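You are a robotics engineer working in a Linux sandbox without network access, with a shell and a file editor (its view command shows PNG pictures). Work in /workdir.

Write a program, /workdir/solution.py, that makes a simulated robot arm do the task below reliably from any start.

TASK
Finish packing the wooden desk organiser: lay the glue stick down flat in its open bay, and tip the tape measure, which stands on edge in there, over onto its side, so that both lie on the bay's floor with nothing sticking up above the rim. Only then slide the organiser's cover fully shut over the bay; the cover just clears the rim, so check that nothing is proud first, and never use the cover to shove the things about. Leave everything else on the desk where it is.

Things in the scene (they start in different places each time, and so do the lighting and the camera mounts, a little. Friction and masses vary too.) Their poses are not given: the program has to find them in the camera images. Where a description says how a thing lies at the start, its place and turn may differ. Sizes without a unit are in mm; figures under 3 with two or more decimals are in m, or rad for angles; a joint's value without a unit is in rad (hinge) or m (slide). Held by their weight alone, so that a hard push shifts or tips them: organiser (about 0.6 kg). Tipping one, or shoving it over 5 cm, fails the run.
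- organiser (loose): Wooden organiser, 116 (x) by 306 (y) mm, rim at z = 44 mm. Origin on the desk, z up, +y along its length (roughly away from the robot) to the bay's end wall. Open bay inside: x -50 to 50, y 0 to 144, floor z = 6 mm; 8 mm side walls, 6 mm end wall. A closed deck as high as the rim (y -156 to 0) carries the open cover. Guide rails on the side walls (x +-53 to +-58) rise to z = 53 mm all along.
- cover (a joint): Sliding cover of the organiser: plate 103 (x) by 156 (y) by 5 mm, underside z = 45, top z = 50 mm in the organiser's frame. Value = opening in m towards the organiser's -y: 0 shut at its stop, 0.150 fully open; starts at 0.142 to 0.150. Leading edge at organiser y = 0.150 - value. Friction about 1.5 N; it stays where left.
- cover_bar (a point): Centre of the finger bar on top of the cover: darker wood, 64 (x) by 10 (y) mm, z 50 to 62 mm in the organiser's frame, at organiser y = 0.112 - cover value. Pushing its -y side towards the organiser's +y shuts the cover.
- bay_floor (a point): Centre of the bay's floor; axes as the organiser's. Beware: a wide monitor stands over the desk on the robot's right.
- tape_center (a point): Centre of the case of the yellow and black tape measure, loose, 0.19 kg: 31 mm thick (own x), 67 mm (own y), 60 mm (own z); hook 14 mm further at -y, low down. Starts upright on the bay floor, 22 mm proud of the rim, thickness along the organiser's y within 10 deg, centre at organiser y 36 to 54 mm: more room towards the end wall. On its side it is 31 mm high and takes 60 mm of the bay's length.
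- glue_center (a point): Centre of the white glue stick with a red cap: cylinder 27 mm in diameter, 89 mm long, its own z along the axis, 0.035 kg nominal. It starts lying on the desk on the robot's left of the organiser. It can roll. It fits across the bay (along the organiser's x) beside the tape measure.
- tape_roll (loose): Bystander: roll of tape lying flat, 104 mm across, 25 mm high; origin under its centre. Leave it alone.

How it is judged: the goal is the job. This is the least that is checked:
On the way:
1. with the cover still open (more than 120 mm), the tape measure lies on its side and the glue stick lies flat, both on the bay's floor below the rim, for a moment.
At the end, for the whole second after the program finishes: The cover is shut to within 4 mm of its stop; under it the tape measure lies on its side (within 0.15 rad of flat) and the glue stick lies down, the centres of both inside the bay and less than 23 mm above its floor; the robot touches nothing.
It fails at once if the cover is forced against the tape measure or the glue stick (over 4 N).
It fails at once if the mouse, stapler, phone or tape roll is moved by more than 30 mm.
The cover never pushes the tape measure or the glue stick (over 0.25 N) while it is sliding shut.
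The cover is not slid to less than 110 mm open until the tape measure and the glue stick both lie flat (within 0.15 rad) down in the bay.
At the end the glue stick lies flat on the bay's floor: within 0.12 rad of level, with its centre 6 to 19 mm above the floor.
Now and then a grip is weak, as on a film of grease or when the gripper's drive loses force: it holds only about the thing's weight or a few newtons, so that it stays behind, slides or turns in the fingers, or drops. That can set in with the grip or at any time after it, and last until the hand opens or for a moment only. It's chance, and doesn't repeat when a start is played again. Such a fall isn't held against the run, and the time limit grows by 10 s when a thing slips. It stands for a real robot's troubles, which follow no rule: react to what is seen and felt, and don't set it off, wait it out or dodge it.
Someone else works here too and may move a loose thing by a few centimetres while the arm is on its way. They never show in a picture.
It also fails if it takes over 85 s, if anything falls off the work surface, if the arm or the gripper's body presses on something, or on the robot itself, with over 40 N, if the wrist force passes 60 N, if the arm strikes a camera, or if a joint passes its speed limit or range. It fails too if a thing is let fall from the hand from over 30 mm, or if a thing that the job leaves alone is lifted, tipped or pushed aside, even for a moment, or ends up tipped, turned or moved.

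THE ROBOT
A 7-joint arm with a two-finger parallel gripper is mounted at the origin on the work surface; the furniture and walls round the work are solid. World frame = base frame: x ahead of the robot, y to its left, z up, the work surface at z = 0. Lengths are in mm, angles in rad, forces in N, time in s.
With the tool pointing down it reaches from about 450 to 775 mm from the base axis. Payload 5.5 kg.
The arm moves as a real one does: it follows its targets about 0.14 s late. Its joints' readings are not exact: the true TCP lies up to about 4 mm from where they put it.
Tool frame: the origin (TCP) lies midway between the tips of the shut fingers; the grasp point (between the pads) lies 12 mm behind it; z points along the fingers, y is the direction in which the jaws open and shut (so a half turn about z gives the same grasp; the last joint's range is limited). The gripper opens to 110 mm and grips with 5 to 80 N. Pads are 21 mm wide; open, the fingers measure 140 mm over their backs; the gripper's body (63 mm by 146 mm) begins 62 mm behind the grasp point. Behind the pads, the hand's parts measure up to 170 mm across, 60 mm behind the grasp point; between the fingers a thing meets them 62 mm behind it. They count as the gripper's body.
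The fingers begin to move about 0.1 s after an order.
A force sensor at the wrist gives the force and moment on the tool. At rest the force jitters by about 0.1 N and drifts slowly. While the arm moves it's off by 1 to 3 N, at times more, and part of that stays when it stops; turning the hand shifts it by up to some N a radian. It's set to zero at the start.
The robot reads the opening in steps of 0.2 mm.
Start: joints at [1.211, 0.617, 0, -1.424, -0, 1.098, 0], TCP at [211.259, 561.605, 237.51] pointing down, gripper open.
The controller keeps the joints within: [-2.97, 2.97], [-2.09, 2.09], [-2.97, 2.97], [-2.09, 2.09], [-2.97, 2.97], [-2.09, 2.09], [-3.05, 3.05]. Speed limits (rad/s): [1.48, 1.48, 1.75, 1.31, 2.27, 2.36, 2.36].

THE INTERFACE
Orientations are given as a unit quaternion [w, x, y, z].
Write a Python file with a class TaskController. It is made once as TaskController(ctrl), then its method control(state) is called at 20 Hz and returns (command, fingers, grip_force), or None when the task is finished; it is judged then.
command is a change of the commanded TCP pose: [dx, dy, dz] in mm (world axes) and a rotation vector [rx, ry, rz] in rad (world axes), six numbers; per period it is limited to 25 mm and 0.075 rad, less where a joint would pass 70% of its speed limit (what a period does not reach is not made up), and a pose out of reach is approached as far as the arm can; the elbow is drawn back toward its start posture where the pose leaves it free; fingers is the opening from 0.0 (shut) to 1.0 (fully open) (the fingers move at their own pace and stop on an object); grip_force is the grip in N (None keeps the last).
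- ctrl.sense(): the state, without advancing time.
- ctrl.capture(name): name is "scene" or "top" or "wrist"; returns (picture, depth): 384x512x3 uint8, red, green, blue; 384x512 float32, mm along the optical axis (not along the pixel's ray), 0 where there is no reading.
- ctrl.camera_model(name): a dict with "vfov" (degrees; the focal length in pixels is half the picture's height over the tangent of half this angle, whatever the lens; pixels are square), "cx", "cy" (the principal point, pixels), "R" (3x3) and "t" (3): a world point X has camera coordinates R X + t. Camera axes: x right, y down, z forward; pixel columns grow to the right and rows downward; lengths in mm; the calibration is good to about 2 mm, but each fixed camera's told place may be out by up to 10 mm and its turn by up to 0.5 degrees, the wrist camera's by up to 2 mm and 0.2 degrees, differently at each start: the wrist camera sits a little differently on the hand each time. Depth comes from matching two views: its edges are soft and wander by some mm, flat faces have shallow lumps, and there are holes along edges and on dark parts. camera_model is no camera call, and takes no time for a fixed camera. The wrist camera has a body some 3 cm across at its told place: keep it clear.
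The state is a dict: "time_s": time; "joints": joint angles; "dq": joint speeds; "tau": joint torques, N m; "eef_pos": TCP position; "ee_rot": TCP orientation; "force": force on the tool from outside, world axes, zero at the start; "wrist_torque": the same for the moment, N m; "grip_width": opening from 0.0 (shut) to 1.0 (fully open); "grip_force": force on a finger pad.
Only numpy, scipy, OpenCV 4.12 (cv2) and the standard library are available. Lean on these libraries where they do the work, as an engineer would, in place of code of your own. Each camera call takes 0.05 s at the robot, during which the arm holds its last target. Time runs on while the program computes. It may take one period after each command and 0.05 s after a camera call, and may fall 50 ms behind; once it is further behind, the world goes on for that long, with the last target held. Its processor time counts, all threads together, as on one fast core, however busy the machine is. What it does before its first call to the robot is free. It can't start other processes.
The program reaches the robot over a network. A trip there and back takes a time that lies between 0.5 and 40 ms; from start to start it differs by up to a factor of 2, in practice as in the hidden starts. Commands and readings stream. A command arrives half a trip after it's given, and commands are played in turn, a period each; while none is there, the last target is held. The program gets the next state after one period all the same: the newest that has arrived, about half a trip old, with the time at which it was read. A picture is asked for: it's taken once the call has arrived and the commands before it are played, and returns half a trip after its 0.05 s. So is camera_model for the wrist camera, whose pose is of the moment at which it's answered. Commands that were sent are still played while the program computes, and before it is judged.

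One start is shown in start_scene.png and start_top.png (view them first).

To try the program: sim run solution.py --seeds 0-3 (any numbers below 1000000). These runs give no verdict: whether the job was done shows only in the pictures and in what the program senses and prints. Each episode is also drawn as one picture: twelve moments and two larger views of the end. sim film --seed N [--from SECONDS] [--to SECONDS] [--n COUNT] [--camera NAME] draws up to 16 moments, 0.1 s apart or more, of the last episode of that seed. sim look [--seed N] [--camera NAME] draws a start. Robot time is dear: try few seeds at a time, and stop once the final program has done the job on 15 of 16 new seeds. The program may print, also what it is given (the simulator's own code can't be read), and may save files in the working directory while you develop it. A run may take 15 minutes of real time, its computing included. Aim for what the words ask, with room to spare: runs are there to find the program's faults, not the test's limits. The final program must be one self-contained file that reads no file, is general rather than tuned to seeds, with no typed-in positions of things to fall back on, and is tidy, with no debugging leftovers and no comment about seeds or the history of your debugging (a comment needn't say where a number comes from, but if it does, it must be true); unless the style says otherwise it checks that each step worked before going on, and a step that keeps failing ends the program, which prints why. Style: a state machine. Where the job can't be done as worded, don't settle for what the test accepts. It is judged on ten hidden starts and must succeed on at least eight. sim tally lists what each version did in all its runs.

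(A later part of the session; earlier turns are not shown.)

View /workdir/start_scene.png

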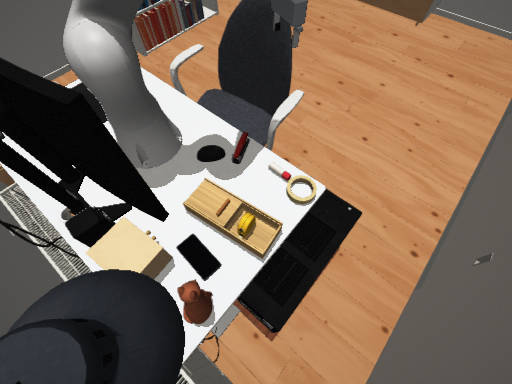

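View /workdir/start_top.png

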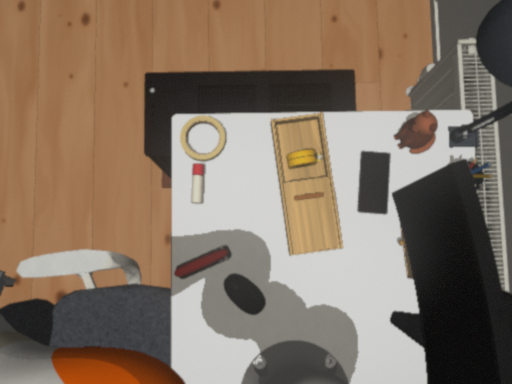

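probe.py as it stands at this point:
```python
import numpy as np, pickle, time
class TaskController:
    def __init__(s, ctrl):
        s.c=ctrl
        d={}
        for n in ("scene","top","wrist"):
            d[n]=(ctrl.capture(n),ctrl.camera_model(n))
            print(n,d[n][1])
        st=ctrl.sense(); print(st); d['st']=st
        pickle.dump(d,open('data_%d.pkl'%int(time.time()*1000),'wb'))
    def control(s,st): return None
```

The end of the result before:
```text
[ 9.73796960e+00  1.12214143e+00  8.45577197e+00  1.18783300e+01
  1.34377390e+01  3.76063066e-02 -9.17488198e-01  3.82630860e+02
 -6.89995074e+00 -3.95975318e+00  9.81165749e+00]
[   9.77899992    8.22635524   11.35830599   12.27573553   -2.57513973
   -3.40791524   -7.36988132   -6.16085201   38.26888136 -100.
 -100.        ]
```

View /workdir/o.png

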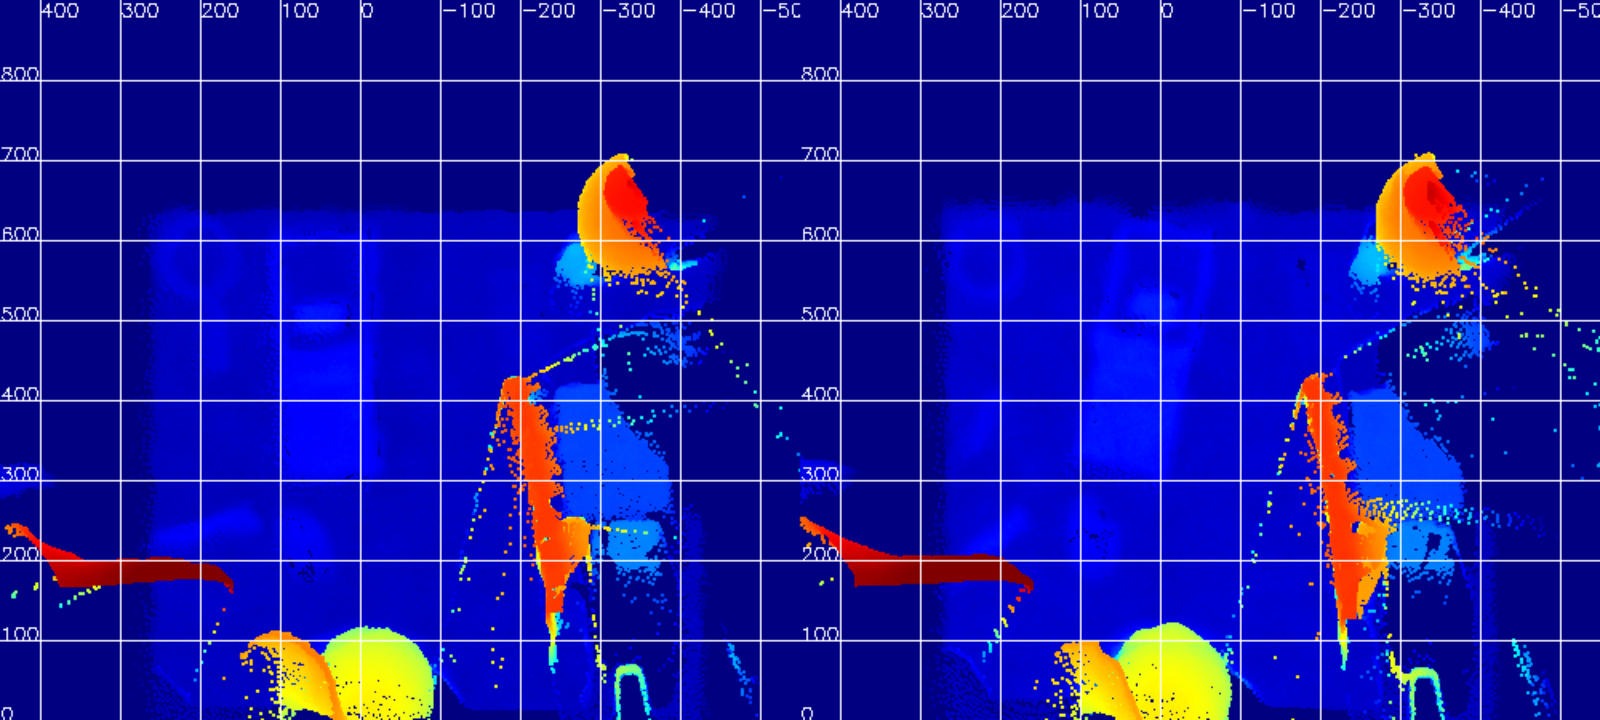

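```bash
cd /workdir; cat > probe.py <<'E'
import numpy as np, pickle, time
from scipy.spatial.transform import Rotation as Ro
def down(yaw): # tool -x points along yaw
    return Ro.from_euler('z',yaw)*Ro.from_matrix(np.diag([-1.,1,-1]))
class TaskController:
    def __init__(s, ctrl):
        s.c=ctrl; s.d=[]; s.g=s.run(); s.f=1.
    def control(s,st):
        s.st=st
        return next(s.g,None)
    def snap(s,tag,names=('wrist',)):
        for n in names: s.d.append((tag,n,s.c.capture(n),s.c.camera_model(n),s.c.sense()))
    def move(s,p,R,T):
        p0=s.st['eef_pos'];R0=Ro.from_quat(s.st['ee_rot'],scalar_first=True)
        D=np.r_[np.array(p)-p0,(R*R0.inv()).as_rotvec()]
        n=int(T*20);u=np.linspace(0,1,n+1);u=u**3*(10-15*u+6*u*u)
        for k in np.diff(u): yield D*k,s.f,20
        for i in range(10):
            yield np.zeros(6),s.f,20
            if i in(2,4,6,9): print(i,(s.st['eef_pos']-p).round(2),end=' ')
        print(s.st['time_s'],s.st['force'].round(2),s.st['joints'].round(2))
    def run(s):
        s.snap('start',('top','scene'))
        yield from s.move([500,30,200],down(0),3)
        s.snap('a',('wrist','scene'))
        yield from s.move([490,30,130],down(0),1)
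        s.snap('b')
        for f in(.5,.3,0):
            s.f=f
            for i in range(20):
                yield np.zeros(6),s.f,20
                print(round(s.st['grip_width']*110,1),end=' ')
            s.snap('f%g'%f,('wrist','scene'))
        yield from s.move([490,30,90],down(0),1)
        s.snap('c')
        s.f=.6
        yield from s.move([520,30,110],down(1.57),2)
        s.snap('d',('wrist','scene'))
        yield from s.move([430,200,110],down(0),2)
        s.snap('e')
        yield from s.move([430,200,60],down(0),1)
        s.snap('f')
        pickle.dump(s.d,open('d1/%d.pkl'%int(time.time()*1000),'wb'))
E
mkdir -p d1; sim run probe.py --seeds 0-1; cat > v3.py <<'E'
import pickle,glob,cv2,numpy as np,sys
exec(open('v.py').read().split("for f in")[0])
d=pickle.load(open(sorted(glob.glob('d1/*.pkl'))[int(sys.argv[1])],'rb'))
T=[]
for tag,n,(im,dep),m,st in d:
    if n!='wrist' or tag in('f0.5','f0.3'): continue
    P=cloud(dep,m)
    z=cv2.applyColorMap(np.clip((P[...,2]+10)*3,0,255).astype('u1'),cv2.COLORMAP_JET); z[dep==0]=0
    T.append(np.hstack([im[...,::-1],z]))
T.append(T[0]*0)
cv2.imwrite('o.png',np.vstack([np.hstack(T[i:i+2]) for i in range(0,8,2)]))
E
python3 v3.py 0
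```

View /workdir/o.png

```text
seed 0: ran (18.15 s)
  peaks (forces smoothed over 0.04 s; joint_speed as a share of its limit): {'wrist_N': 0.93, 'joint_speed': 0.65}
  printed:
    2 [-0.07  0.11 -0.  ] 4 [-0.02  0.02 -0.01] 6 [-0.01  0.   -0.01] 9 [-0.   -0.   -0.01] 3.6083 [ 0.36 -0.46 -0.19] [ 0.26  0.48 -0.26 -1.78  0.15  0.9  -0.06]
    2 [ 0.01 -0.01  0.31] 4 [ 0.   -0.01  0.08] 6 [ 0.   -0.    0.02] 9 [0.   0.   0.01] 5.2083 [ 0.53 -0.51 -0.24] [ 0.17  0.57 -0.14 -1.85  0.12  0.73 -0.04]
    110.0 110.0 100.9 84.1 66.6 59.1 56.3 55.5 55.2 55.0 55.0 55.0 55.0 55.0 55.0 55.0 55.0 55.0 55.0 55.0 55.0 55.0 46.0 37.4 34.6 33.5 33.2 33.0 33.0 33.0 33.0 33.0 33.0 33.0 33.0 33.0 33.0 33.0 33.0 33.0 33.0 33.0 24.0 9.5 3.2 1.2 0.5 0.5 0.5 0.5 0.5 0.5 0.5 0.5 0.5 0.5 0.5 0.5 0.5 0.5 2 [-0.02 -0.    0.18] 4 [-0.01 -0.    0.04] 6 [-0.    0.    0.01] 9 [-0.  0.  0.] 10.0833 [ 0.6  -0.63  0.06] [ 0.09  0.65 -0.04 -1.86  0.04  0.64  0.03]
    2 [-0.02 -0.   -0.02] 4 [-0.01 -0.   -0.01] 6 [-0.01 -0.   -0.01] 9 [-0.  0. -0.] 12.6417 [-0.43  0.23  0.16] [-0.12  0.67  0.24 -1.76 -0.22  0.74 -1.34]
    2 [ 0.07 -0.12  0.  ] 4 [ 0.02 -0.03  0.01] 6 [ 0.01 -0.    0.  ] 9 [ 0.01 -0.01  0.  ] 15.2417 [ 0.79 -0.54  0.03] [ 0.57  0.59 -0.17 -1.91  0.15  0.66  0.31]
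    2 [-0.03 -0.01  0.22] 4 [-0.01 -0.01  0.05] 6 [-0.   -0.    0.01] 9 [-0.01  0.   -0.  ] 16.8 [ 0.69 -0.46  0.16] [ 0.52  0.69 -0.1  -1.91  0.12  0.55  0.33]
seed 1: ran (18.15 s)
  peaks (forces smoothed over 0.04 s; joint_speed as a share of its limit): {'wrist_N': 0.93, 'joint_speed': 0.65}
  printed:
    2 [-0.07  0.12 -0.  ] 4 [-0.02  0.03 -0.01] 6 [-0.01  0.01 -0.  ] 9 [-0.  0. -0.] 3.6083 [-0.6   0.33  0.08] [ 0.26  0.48 -0.26 -1.78  0.15  0.9  -0.06]
    2 [ 0.01 -0.01  0.31] 4 [ 0.01 -0.    0.08] 6 [ 0.   -0.    0.02] 9 [ 0.01 -0.    0.01] 5.2083 [-0.38 -0.07  0.3 ] [ 0.18  0.57 -0.15 -1.85  0.12  0.73 -0.04]
    110.0 110.0 100.9 84.1 66.6 59.1 56.3 55.5 55.2 55.0 55.0 55.0 55.0 55.0 55.0 55.0 55.0 55.0 55.0 55.0 55.0 55.0 46.0 37.4 34.6 33.5 33.2 33.0 33.0 33.0 33.0 33.0 33.0 33.0 33.0 33.0 33.0 33.0 33.0 33.0 33.0 33.0 24.0 9.5 3.2 1.2 0.5 0.5 0.5 0.5 0.5 0.5 0.5 0.5 0.5 0.5 0.5 0.5 0.5 0.5 2 [-0.02 -0.    0.18] 4 [-0.01 -0.    0.04] 6 [-0.    0.    0.01] 9 [-0. -0.  0.] 10.0833 [-0.51  0.11  0.41] [ 0.09  0.65 -0.04 -1.86  0.04  0.64  0.03]
    2 [-0.02 -0.   -0.02] 4 [-0.01 -0.   -0.01] 6 [-0.    0.   -0.01] 9 [-0.    0.   -0.01] 12.6417 [-0.04  0.22  0.14] [-0.12  0.67  0.24 -1.76 -0.22  0.74 -1.34]
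    2 [ 0.07 -0.12  0.01] 4 [ 0.02 -0.03  0.01] 6 [ 0.01 -0.01  0.01] 9 [0.   0.   0.01] 15.2417 [-0.43  0.19  0.06] [ 0.56  0.59 -0.16 -1.91  0.15  0.66  0.31]
    2 [-0.03 -0.02  0.22] 4 [-0.   -0.01  0.06] 6 [-0.   -0.    0.01] 9 [ 0. -0.  0.] 16.8 [-0.63  0.01  0.02] [ 0.52  0.69 -0.11 -1.91  0.13  0.55  0.33]
seed 0 drawn, picture: /workdir/pics/film_6_0.png
seed 1 drawn, picture: /workdir/pics/film_6_1.png
2 run
```

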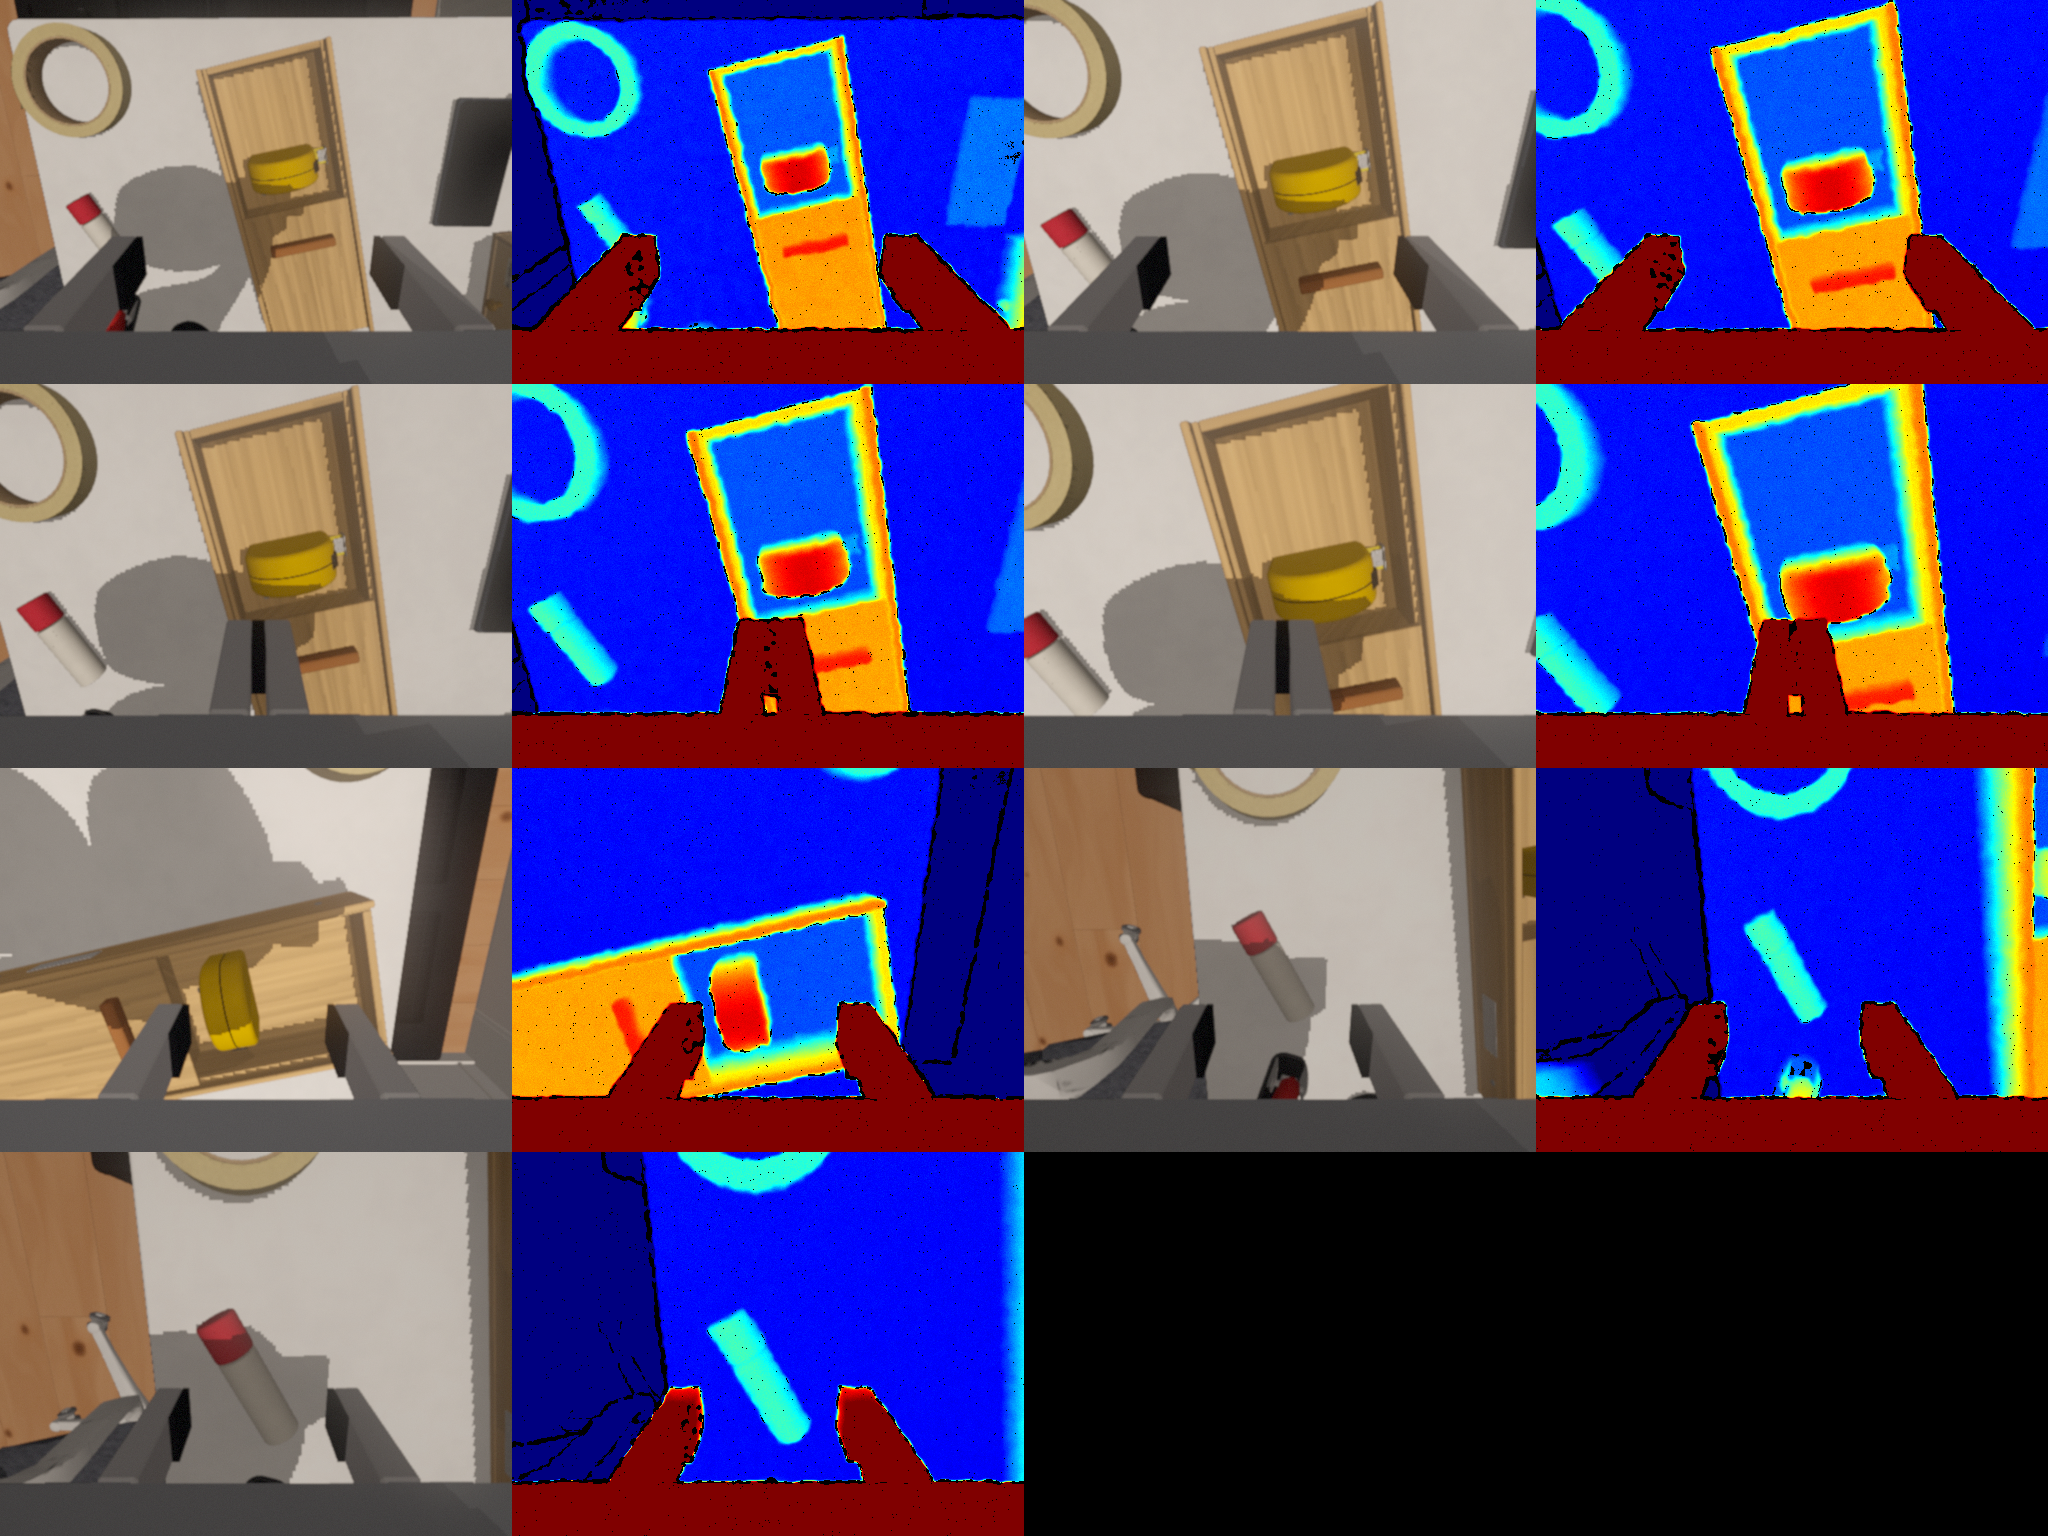

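```bash
cd /workdir; cat > v4.py <<'E'
import pickle,glob,cv2,numpy as np,sys
exec(open('v.py').read().split("for f in")[0])
for fn in sorted(glob.glob('d1/*.pkl')):
  d=pickle.load(open(fn,'rb'))
  for tag,n,(im,dep),m,st in d:
    if n!='wrist':continue
    P=cloud(dep,m); R=Ro.from_quat(st['ee_rot'],scalar_first=True).as_matrix()
    Q=((P-st['eef_pos'])@R)[dep>0]; W=P[dep>0]
    D=W[abs(W[:,2])<5]
    for i in range(3):
        A=np.c_[D[:,:2]-st['eef_pos'][:2],np.ones(len(D))];c=np.linalg.lstsq(A,D[:,2],rcond=None)[0];r=A@c-D[:,2];D=D[abs(r)<2.5*r.std()]
    print(tag,'desk',c.round(4),r.std().round(2),'w',st['grip_width']*110)
    if tag in('f0.3','f0','b'):
      for z in(-60,-45,-30,-15,-6,-2,1):
        k=Q[(abs(Q[:,2]-z)<1)&(abs(Q[:,0])<20)&(abs(Q[:,1])<80)]
        if len(k)>5: print('   ',z,len(k),'x',np.percentile(k[:,0],[2,30,98]).round(1),'y',np.percentile(k[k[:,1]<0,1],[2,98]).round(1),np.percentile(k[k[:,1]>0,1],[2,98]).round(1))
d=pickle.load(open(sorted(glob.glob('d1/*.pkl'))[0],'rb'))
S=[cv2.resize(x[2][0][...,::-1],None,fx=2,fy=2) for x in d if (x[1]=='scene' and x[0] in('f0.3','d')) or (x[1]=='wrist' and x[0] in 'cd')]
cv2.imwrite('o.png',np.vstack([np.hstack(S[:2]),np.hstack(S[2:])]))
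E
python3 v4.py
```

View /workdir/o.png

View /workdir/pics/film_6_1.png

```text
a desk [0.003  0.0023 2.1023] 0.77 w 109.96615384615386
b desk [0.0031 0.0022 1.5334] 0.68 w 109.96615384615386
    -60 435 x [-11.6 -10.8  -8.1] y [-66.9 -53. ] [ 6.7 69. ]
    -45 454 x [-11.3 -10.3   4.3] y [-70.4 -55.3] [49.2 71.6]
    -30 407 x [-11.5 -10.4  11.7] y [-69.4 -56.2] [57.  71.2]
    -15 310 x [-11.2 -10.5  11.7] y [-68.5 -52.8] [55.4 69.1]
    -6 211 x [-11.  -10.3  14. ] y [-73.6 -52.8] [55.4 72.3]
    -2 73 x [-9.8 -8.6 15.4] y [-74.7 -53.4] [56.2 70.7]
    1 39 x [-8.8 -8.2 16.8] y [-74.9 -54.7] [57.3 75.6]
f0.5 desk [0.003  0.0023 1.5319] 0.68 w 54.98307692307693
f0.3 desk [0.003  0.0024 1.5238] 0.68 w 33.02389140271493
    -60 454 x [-11.9 -10.9  -7.7] y [-41. -17.] [17.1 49. ]
    -45 325 x [-11.7 -10.9   3.1] y [-31.4 -17.7] [20.3 32.6]
    -30 272 x [-11.5 -10.8   9.8] y [-34.8 -17.4] [19.9 34. ]
    -15 181 x [-11.1 -10.5  13.7] y [-30.8 -15. ] [17.1 32.7]
    -6 130 x [-11.2 -10.5  14.9] y [-40.6 -15. ] [17.4 34.5]
    -2 49 x [-10.2  -9.5  13.8] y [-32.5 -15.1] [17.6 38.7]
    1 15 x [-8.3 -8.1 19.8] y [-22.8 -15.4] [18.2 44. ]
f0 desk [0.0029 0.0024 1.5049] 0.68 w 0.5106787330316742
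    -60 429 x [-11.8 -10.9  -8.1] y [-36.6  -2.6] [ 4.8 27. ]
    -45 256 x [-11.7 -11.1   0.8] y [-14.9  -1.7] [ 4.5 18.2]
    -30 208 x [-11.6 -10.8   5.6] y [-14.3  -0.6] [ 3.7 17.9]
    -15 129 x [-11.5 -10.8  11.3] y [-17.1  -0.9] [ 0.4 17.3]
    -6 113 x [-11.3 -10.6   0.6] y [-14.9  -0.1] [ 0.4 20. ]
    -2 30 x [-10.2  -9.5  -0.9] y [-15.4  -1.3] [ 3.2 16.4]
    1 20 x [-8.9 -8.3 -5.4] y [-14.2  -0.3] [ 0.3 14.7]
c desk [0.0028 0.0022 1.1974] 0.64 w 0.5106787330316742
d desk [0.0019 0.0016 1.2828] 0.69 w 66.04778280542986
e desk [0.0024 0.0029 1.3793] 0.68 w 66.04778280542986
f desk [0.0022 0.0028 0.9855] 0.63 w 66.04778280542986
a desk [0.0034 0.0044 1.2356] 0.78 w 109.96615384615386
b desk [0.0032 0.0042 0.9121] 0.7 w 109.96615384615386
    -60 520 x [-11.2 -10.4  -6.7] y [-69.1 -32.2] [12.4 67.7]
    -45 513 x [-11.3 -10.1   5.5] y [-69.9 -46.8] [56.4 69.1]
    -30 416 x [-10.9  -9.7  10.7] y [-72.6 -58.2] [56.4 73.1]
    -15 262 x [-10.6  -9.8  12.7] y [-69.4 -55. ] [53.7 68.4]
    -6 194 x [-10.6  -9.9  13.5] y [-72.7 -55.1] [54.3 70.2]
    -2 68 x [-10.1  -8.6  15.7] y [-74.5 -55.2] [54.8 71.1]
    1 36 x [-8.3 -7.1 17.7] y [-74.7 -56.4] [55.8 72. ]
f0.5 desk [0.0033 0.0043 0.8992] 0.68 w 54.98307692307693
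f0.3 desk [0.0032 0.0043 0.8789] 0.68 w 33.02389140271493
    -60 453 x [-11.2 -10.3  -7.3] y [-36.6 -19.2] [17.4 36.4]
    -45 325 x [-11.  -10.3   4.1] y [-35.1 -20. ] [18.3 31.7]
    -30 254 x [-11.  -10.3  11.7] y [-39.4 -19.8] [18.1 29.7]
    -15 186 x [-10.9 -10.5  13.7] y [-30.7 -16.9] [15.2 30.4]
    -6 117 x [-10.8 -10.2   8.6] y [-33.1 -17. ] [16.1 32.4]
    -2 64 x [-9.8 -8.7 13.5] y [-40.2 -17.3] [15.6 31.9]
    1 33 x [-8.3 -7.8 16.3] y [-36.2 -17.7] [15.9 37.6]
f0 desk [0.0032 0.0045 0.8779] 0.68 w 0.5106787330316742
    -60 414 x [-11.1 -10.3  -6.9] y [-45.9  -4.1] [ 2.7 27.5]
    -45 245 x [-11.2 -10.5   5.7] y [-24.   -4.1] [ 2.5 14.7]
    -30 215 x [-11.1 -10.3   7.4] y [-17.7  -3.4] [ 1.8 14.3]
    -15 151 x [-11.2 -10.6  -5.9] y [-16.5  -0.3] [ 0.4 14.2]
    -6 122 x [-10.9 -10.5  -4. ] y [-15.7  -0.2] [ 0.4 17.8]
    -2 35 x [-9.8 -9.3 14.4] y [-21.4  -1. ] [ 0.5 17.3]
    1 13 x [-8.8 -8.1  1.3] y [-18.2  -5.7] [ 2.3 13.7]
c desk [0.0031 0.0042 0.6896] 0.64 w 0.5106787330316742
d desk [-0.      0.0019  0.7325] 0.7 w 66.04778280542986
e desk [0.0025 0.005  0.8327] 0.68 w 66.04778280542986
f desk [0.0026 0.0046 0.5995] 0.65 w 66.04778280542986
```

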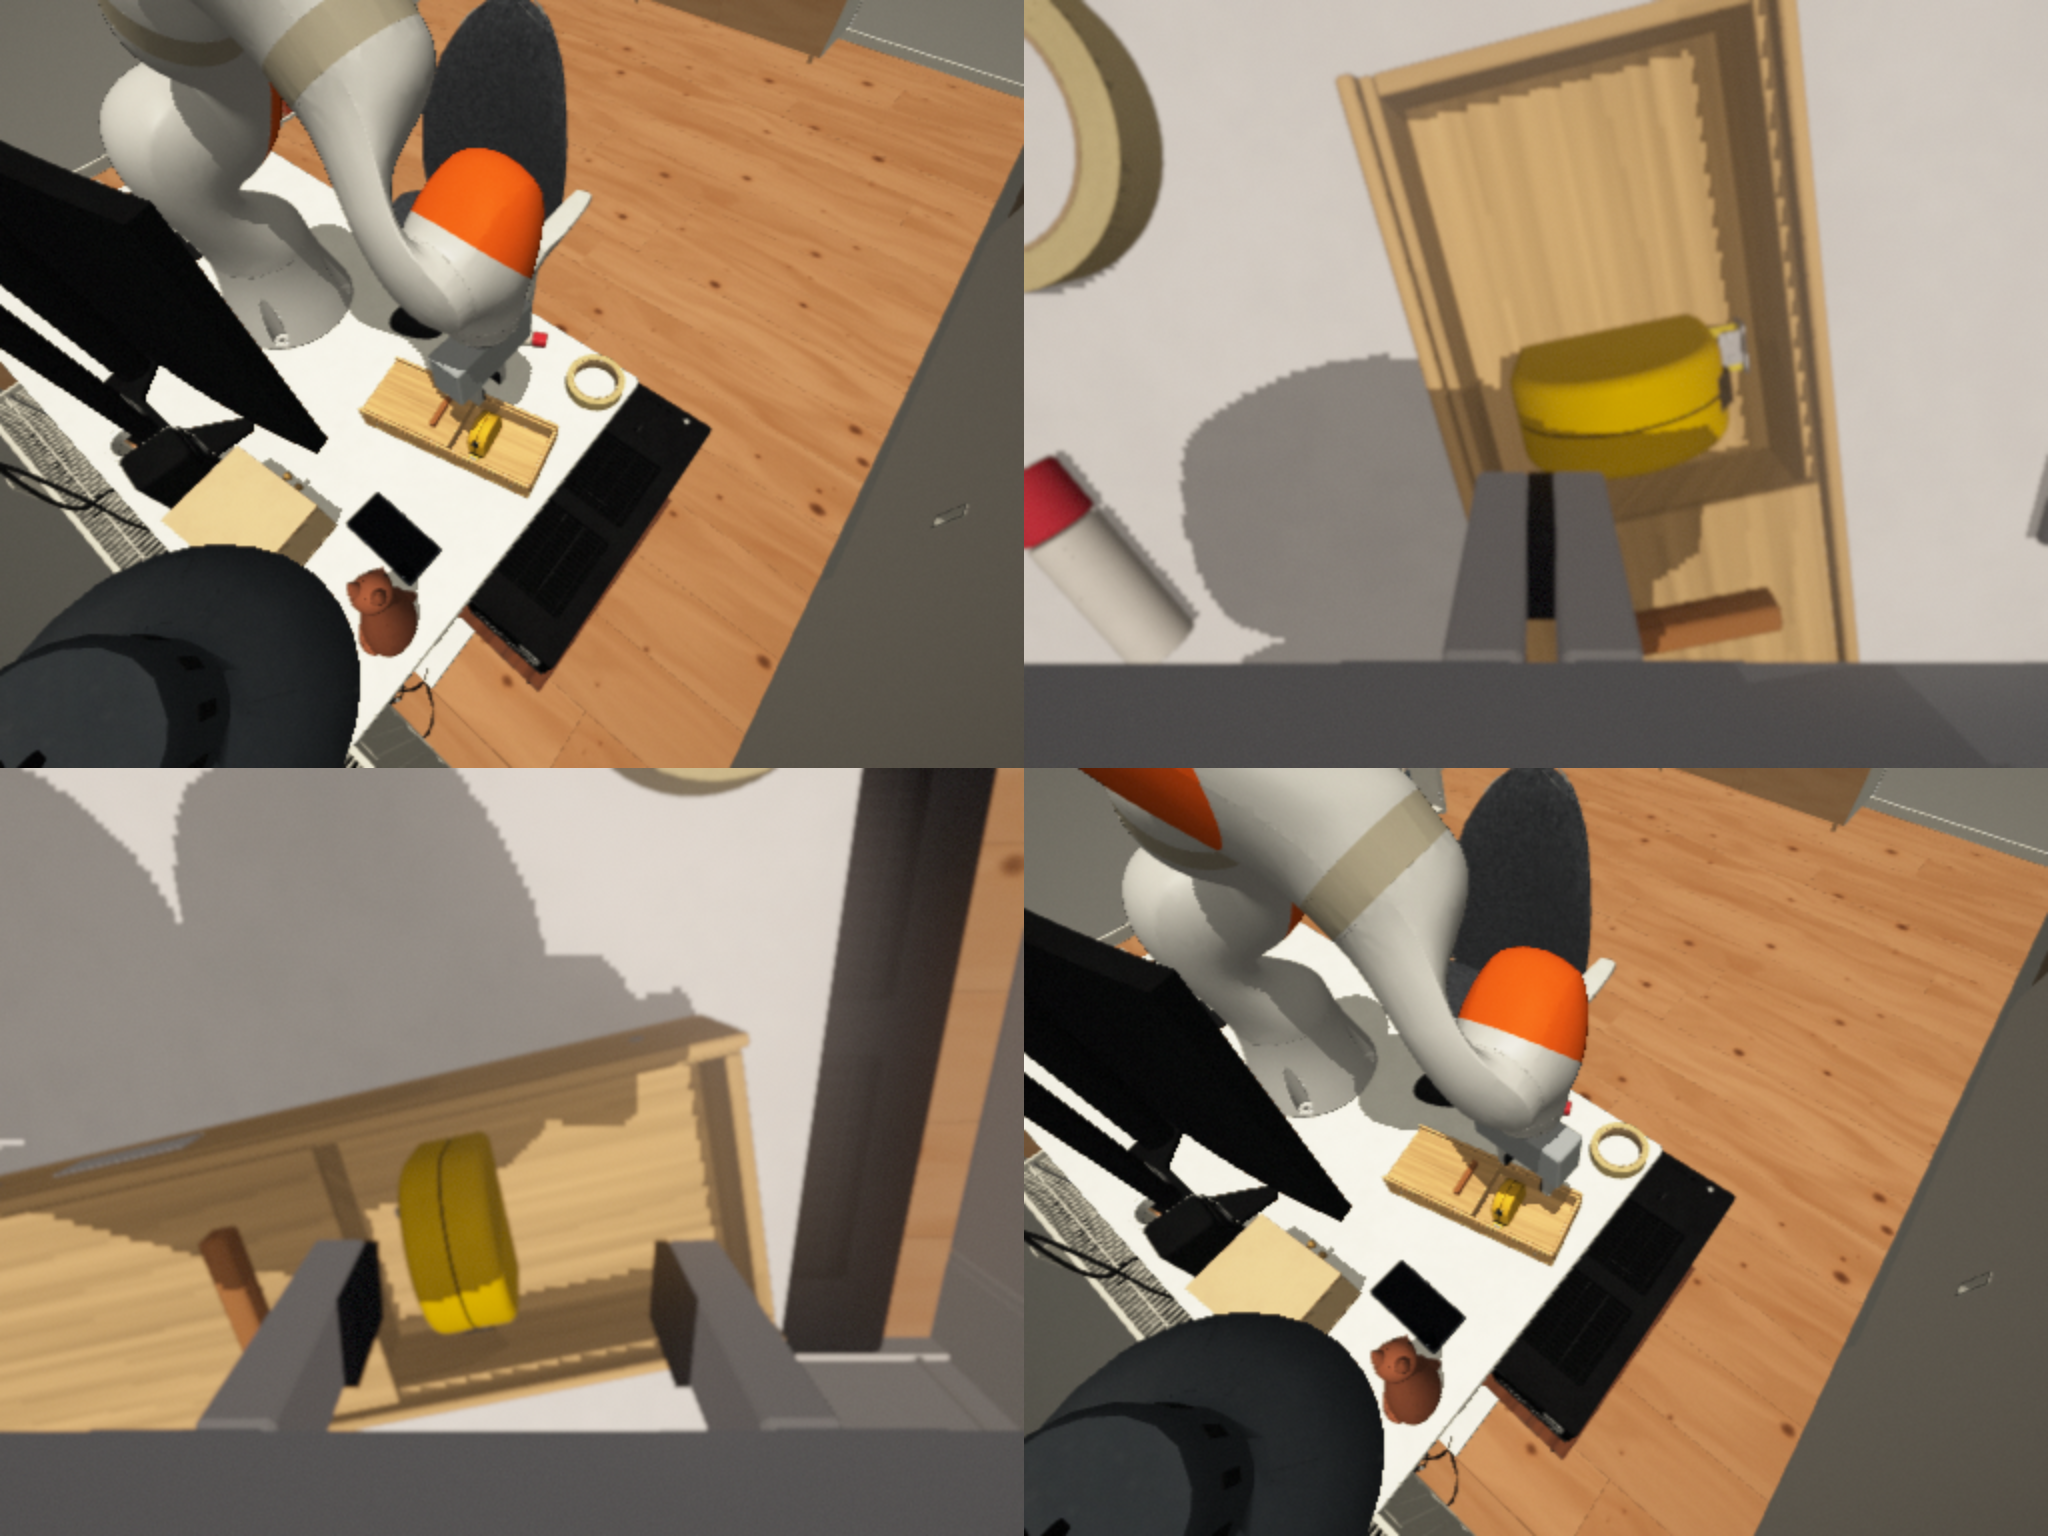

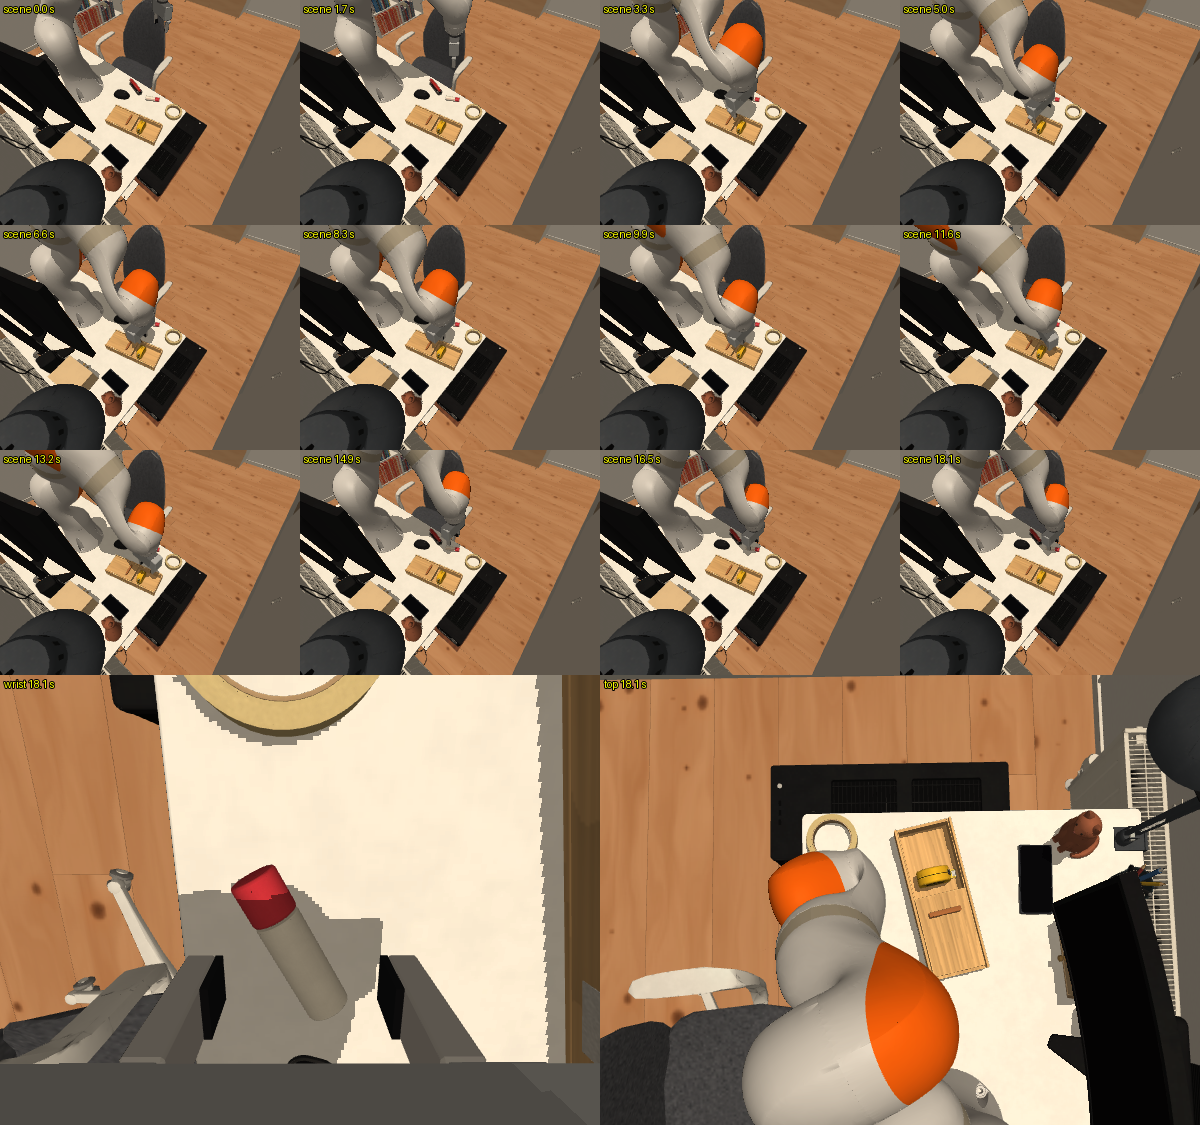

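```bash
cd /workdir; cat > probe2.py <<'E'
import pickle, time
class TaskController:
    def __init__(s, ctrl):
        pickle.dump({'top':(ctrl.capture('top'),ctrl.camera_model('top'))},open('d0/t_%d.pkl'%int(time.time()*1e6),'wb'))
    def control(s,st): return None
E
sim run probe2.py --seeds 4-15 | tail -1; cat > v5.py <<'E'
import pickle,glob,cv2,numpy as np,sys
T=[pickle.load(open(f,'rb'))['top'][0][0][90:330,150:410,::-1] for f in sorted(glob.glob('d0/*.pkl'))]
cv2.imwrite('o.png',cv2.resize(np.vstack([np.hstack(T[i:i+4]) for i in range(0,16,4)]),None,fx=1.5,fy=1.5))
R=[]
for fn in sorted(glob.glob('d1/*.pkl')):
  for tag,n,(im,dep),m,st in pickle.load(open(fn,'rb')):
    if n=='wrist' and tag in 'ad':
        h=cv2.cvtColor(im,cv2.COLOR_RGB2HSV)
        R.append(np.hstack([im[...,::-1],cv2.applyColorMap(np.clip(h[...,0]*6.,0,255).astype('u1'),2),cv2.applyColorMap(h[...,1],2)]))
cv2.imwrite('o2.png',np.vstack(R))
E
python3 v5.py
```

View /workdir/o.png

View /workdir/o2.png

```text
12 run
```

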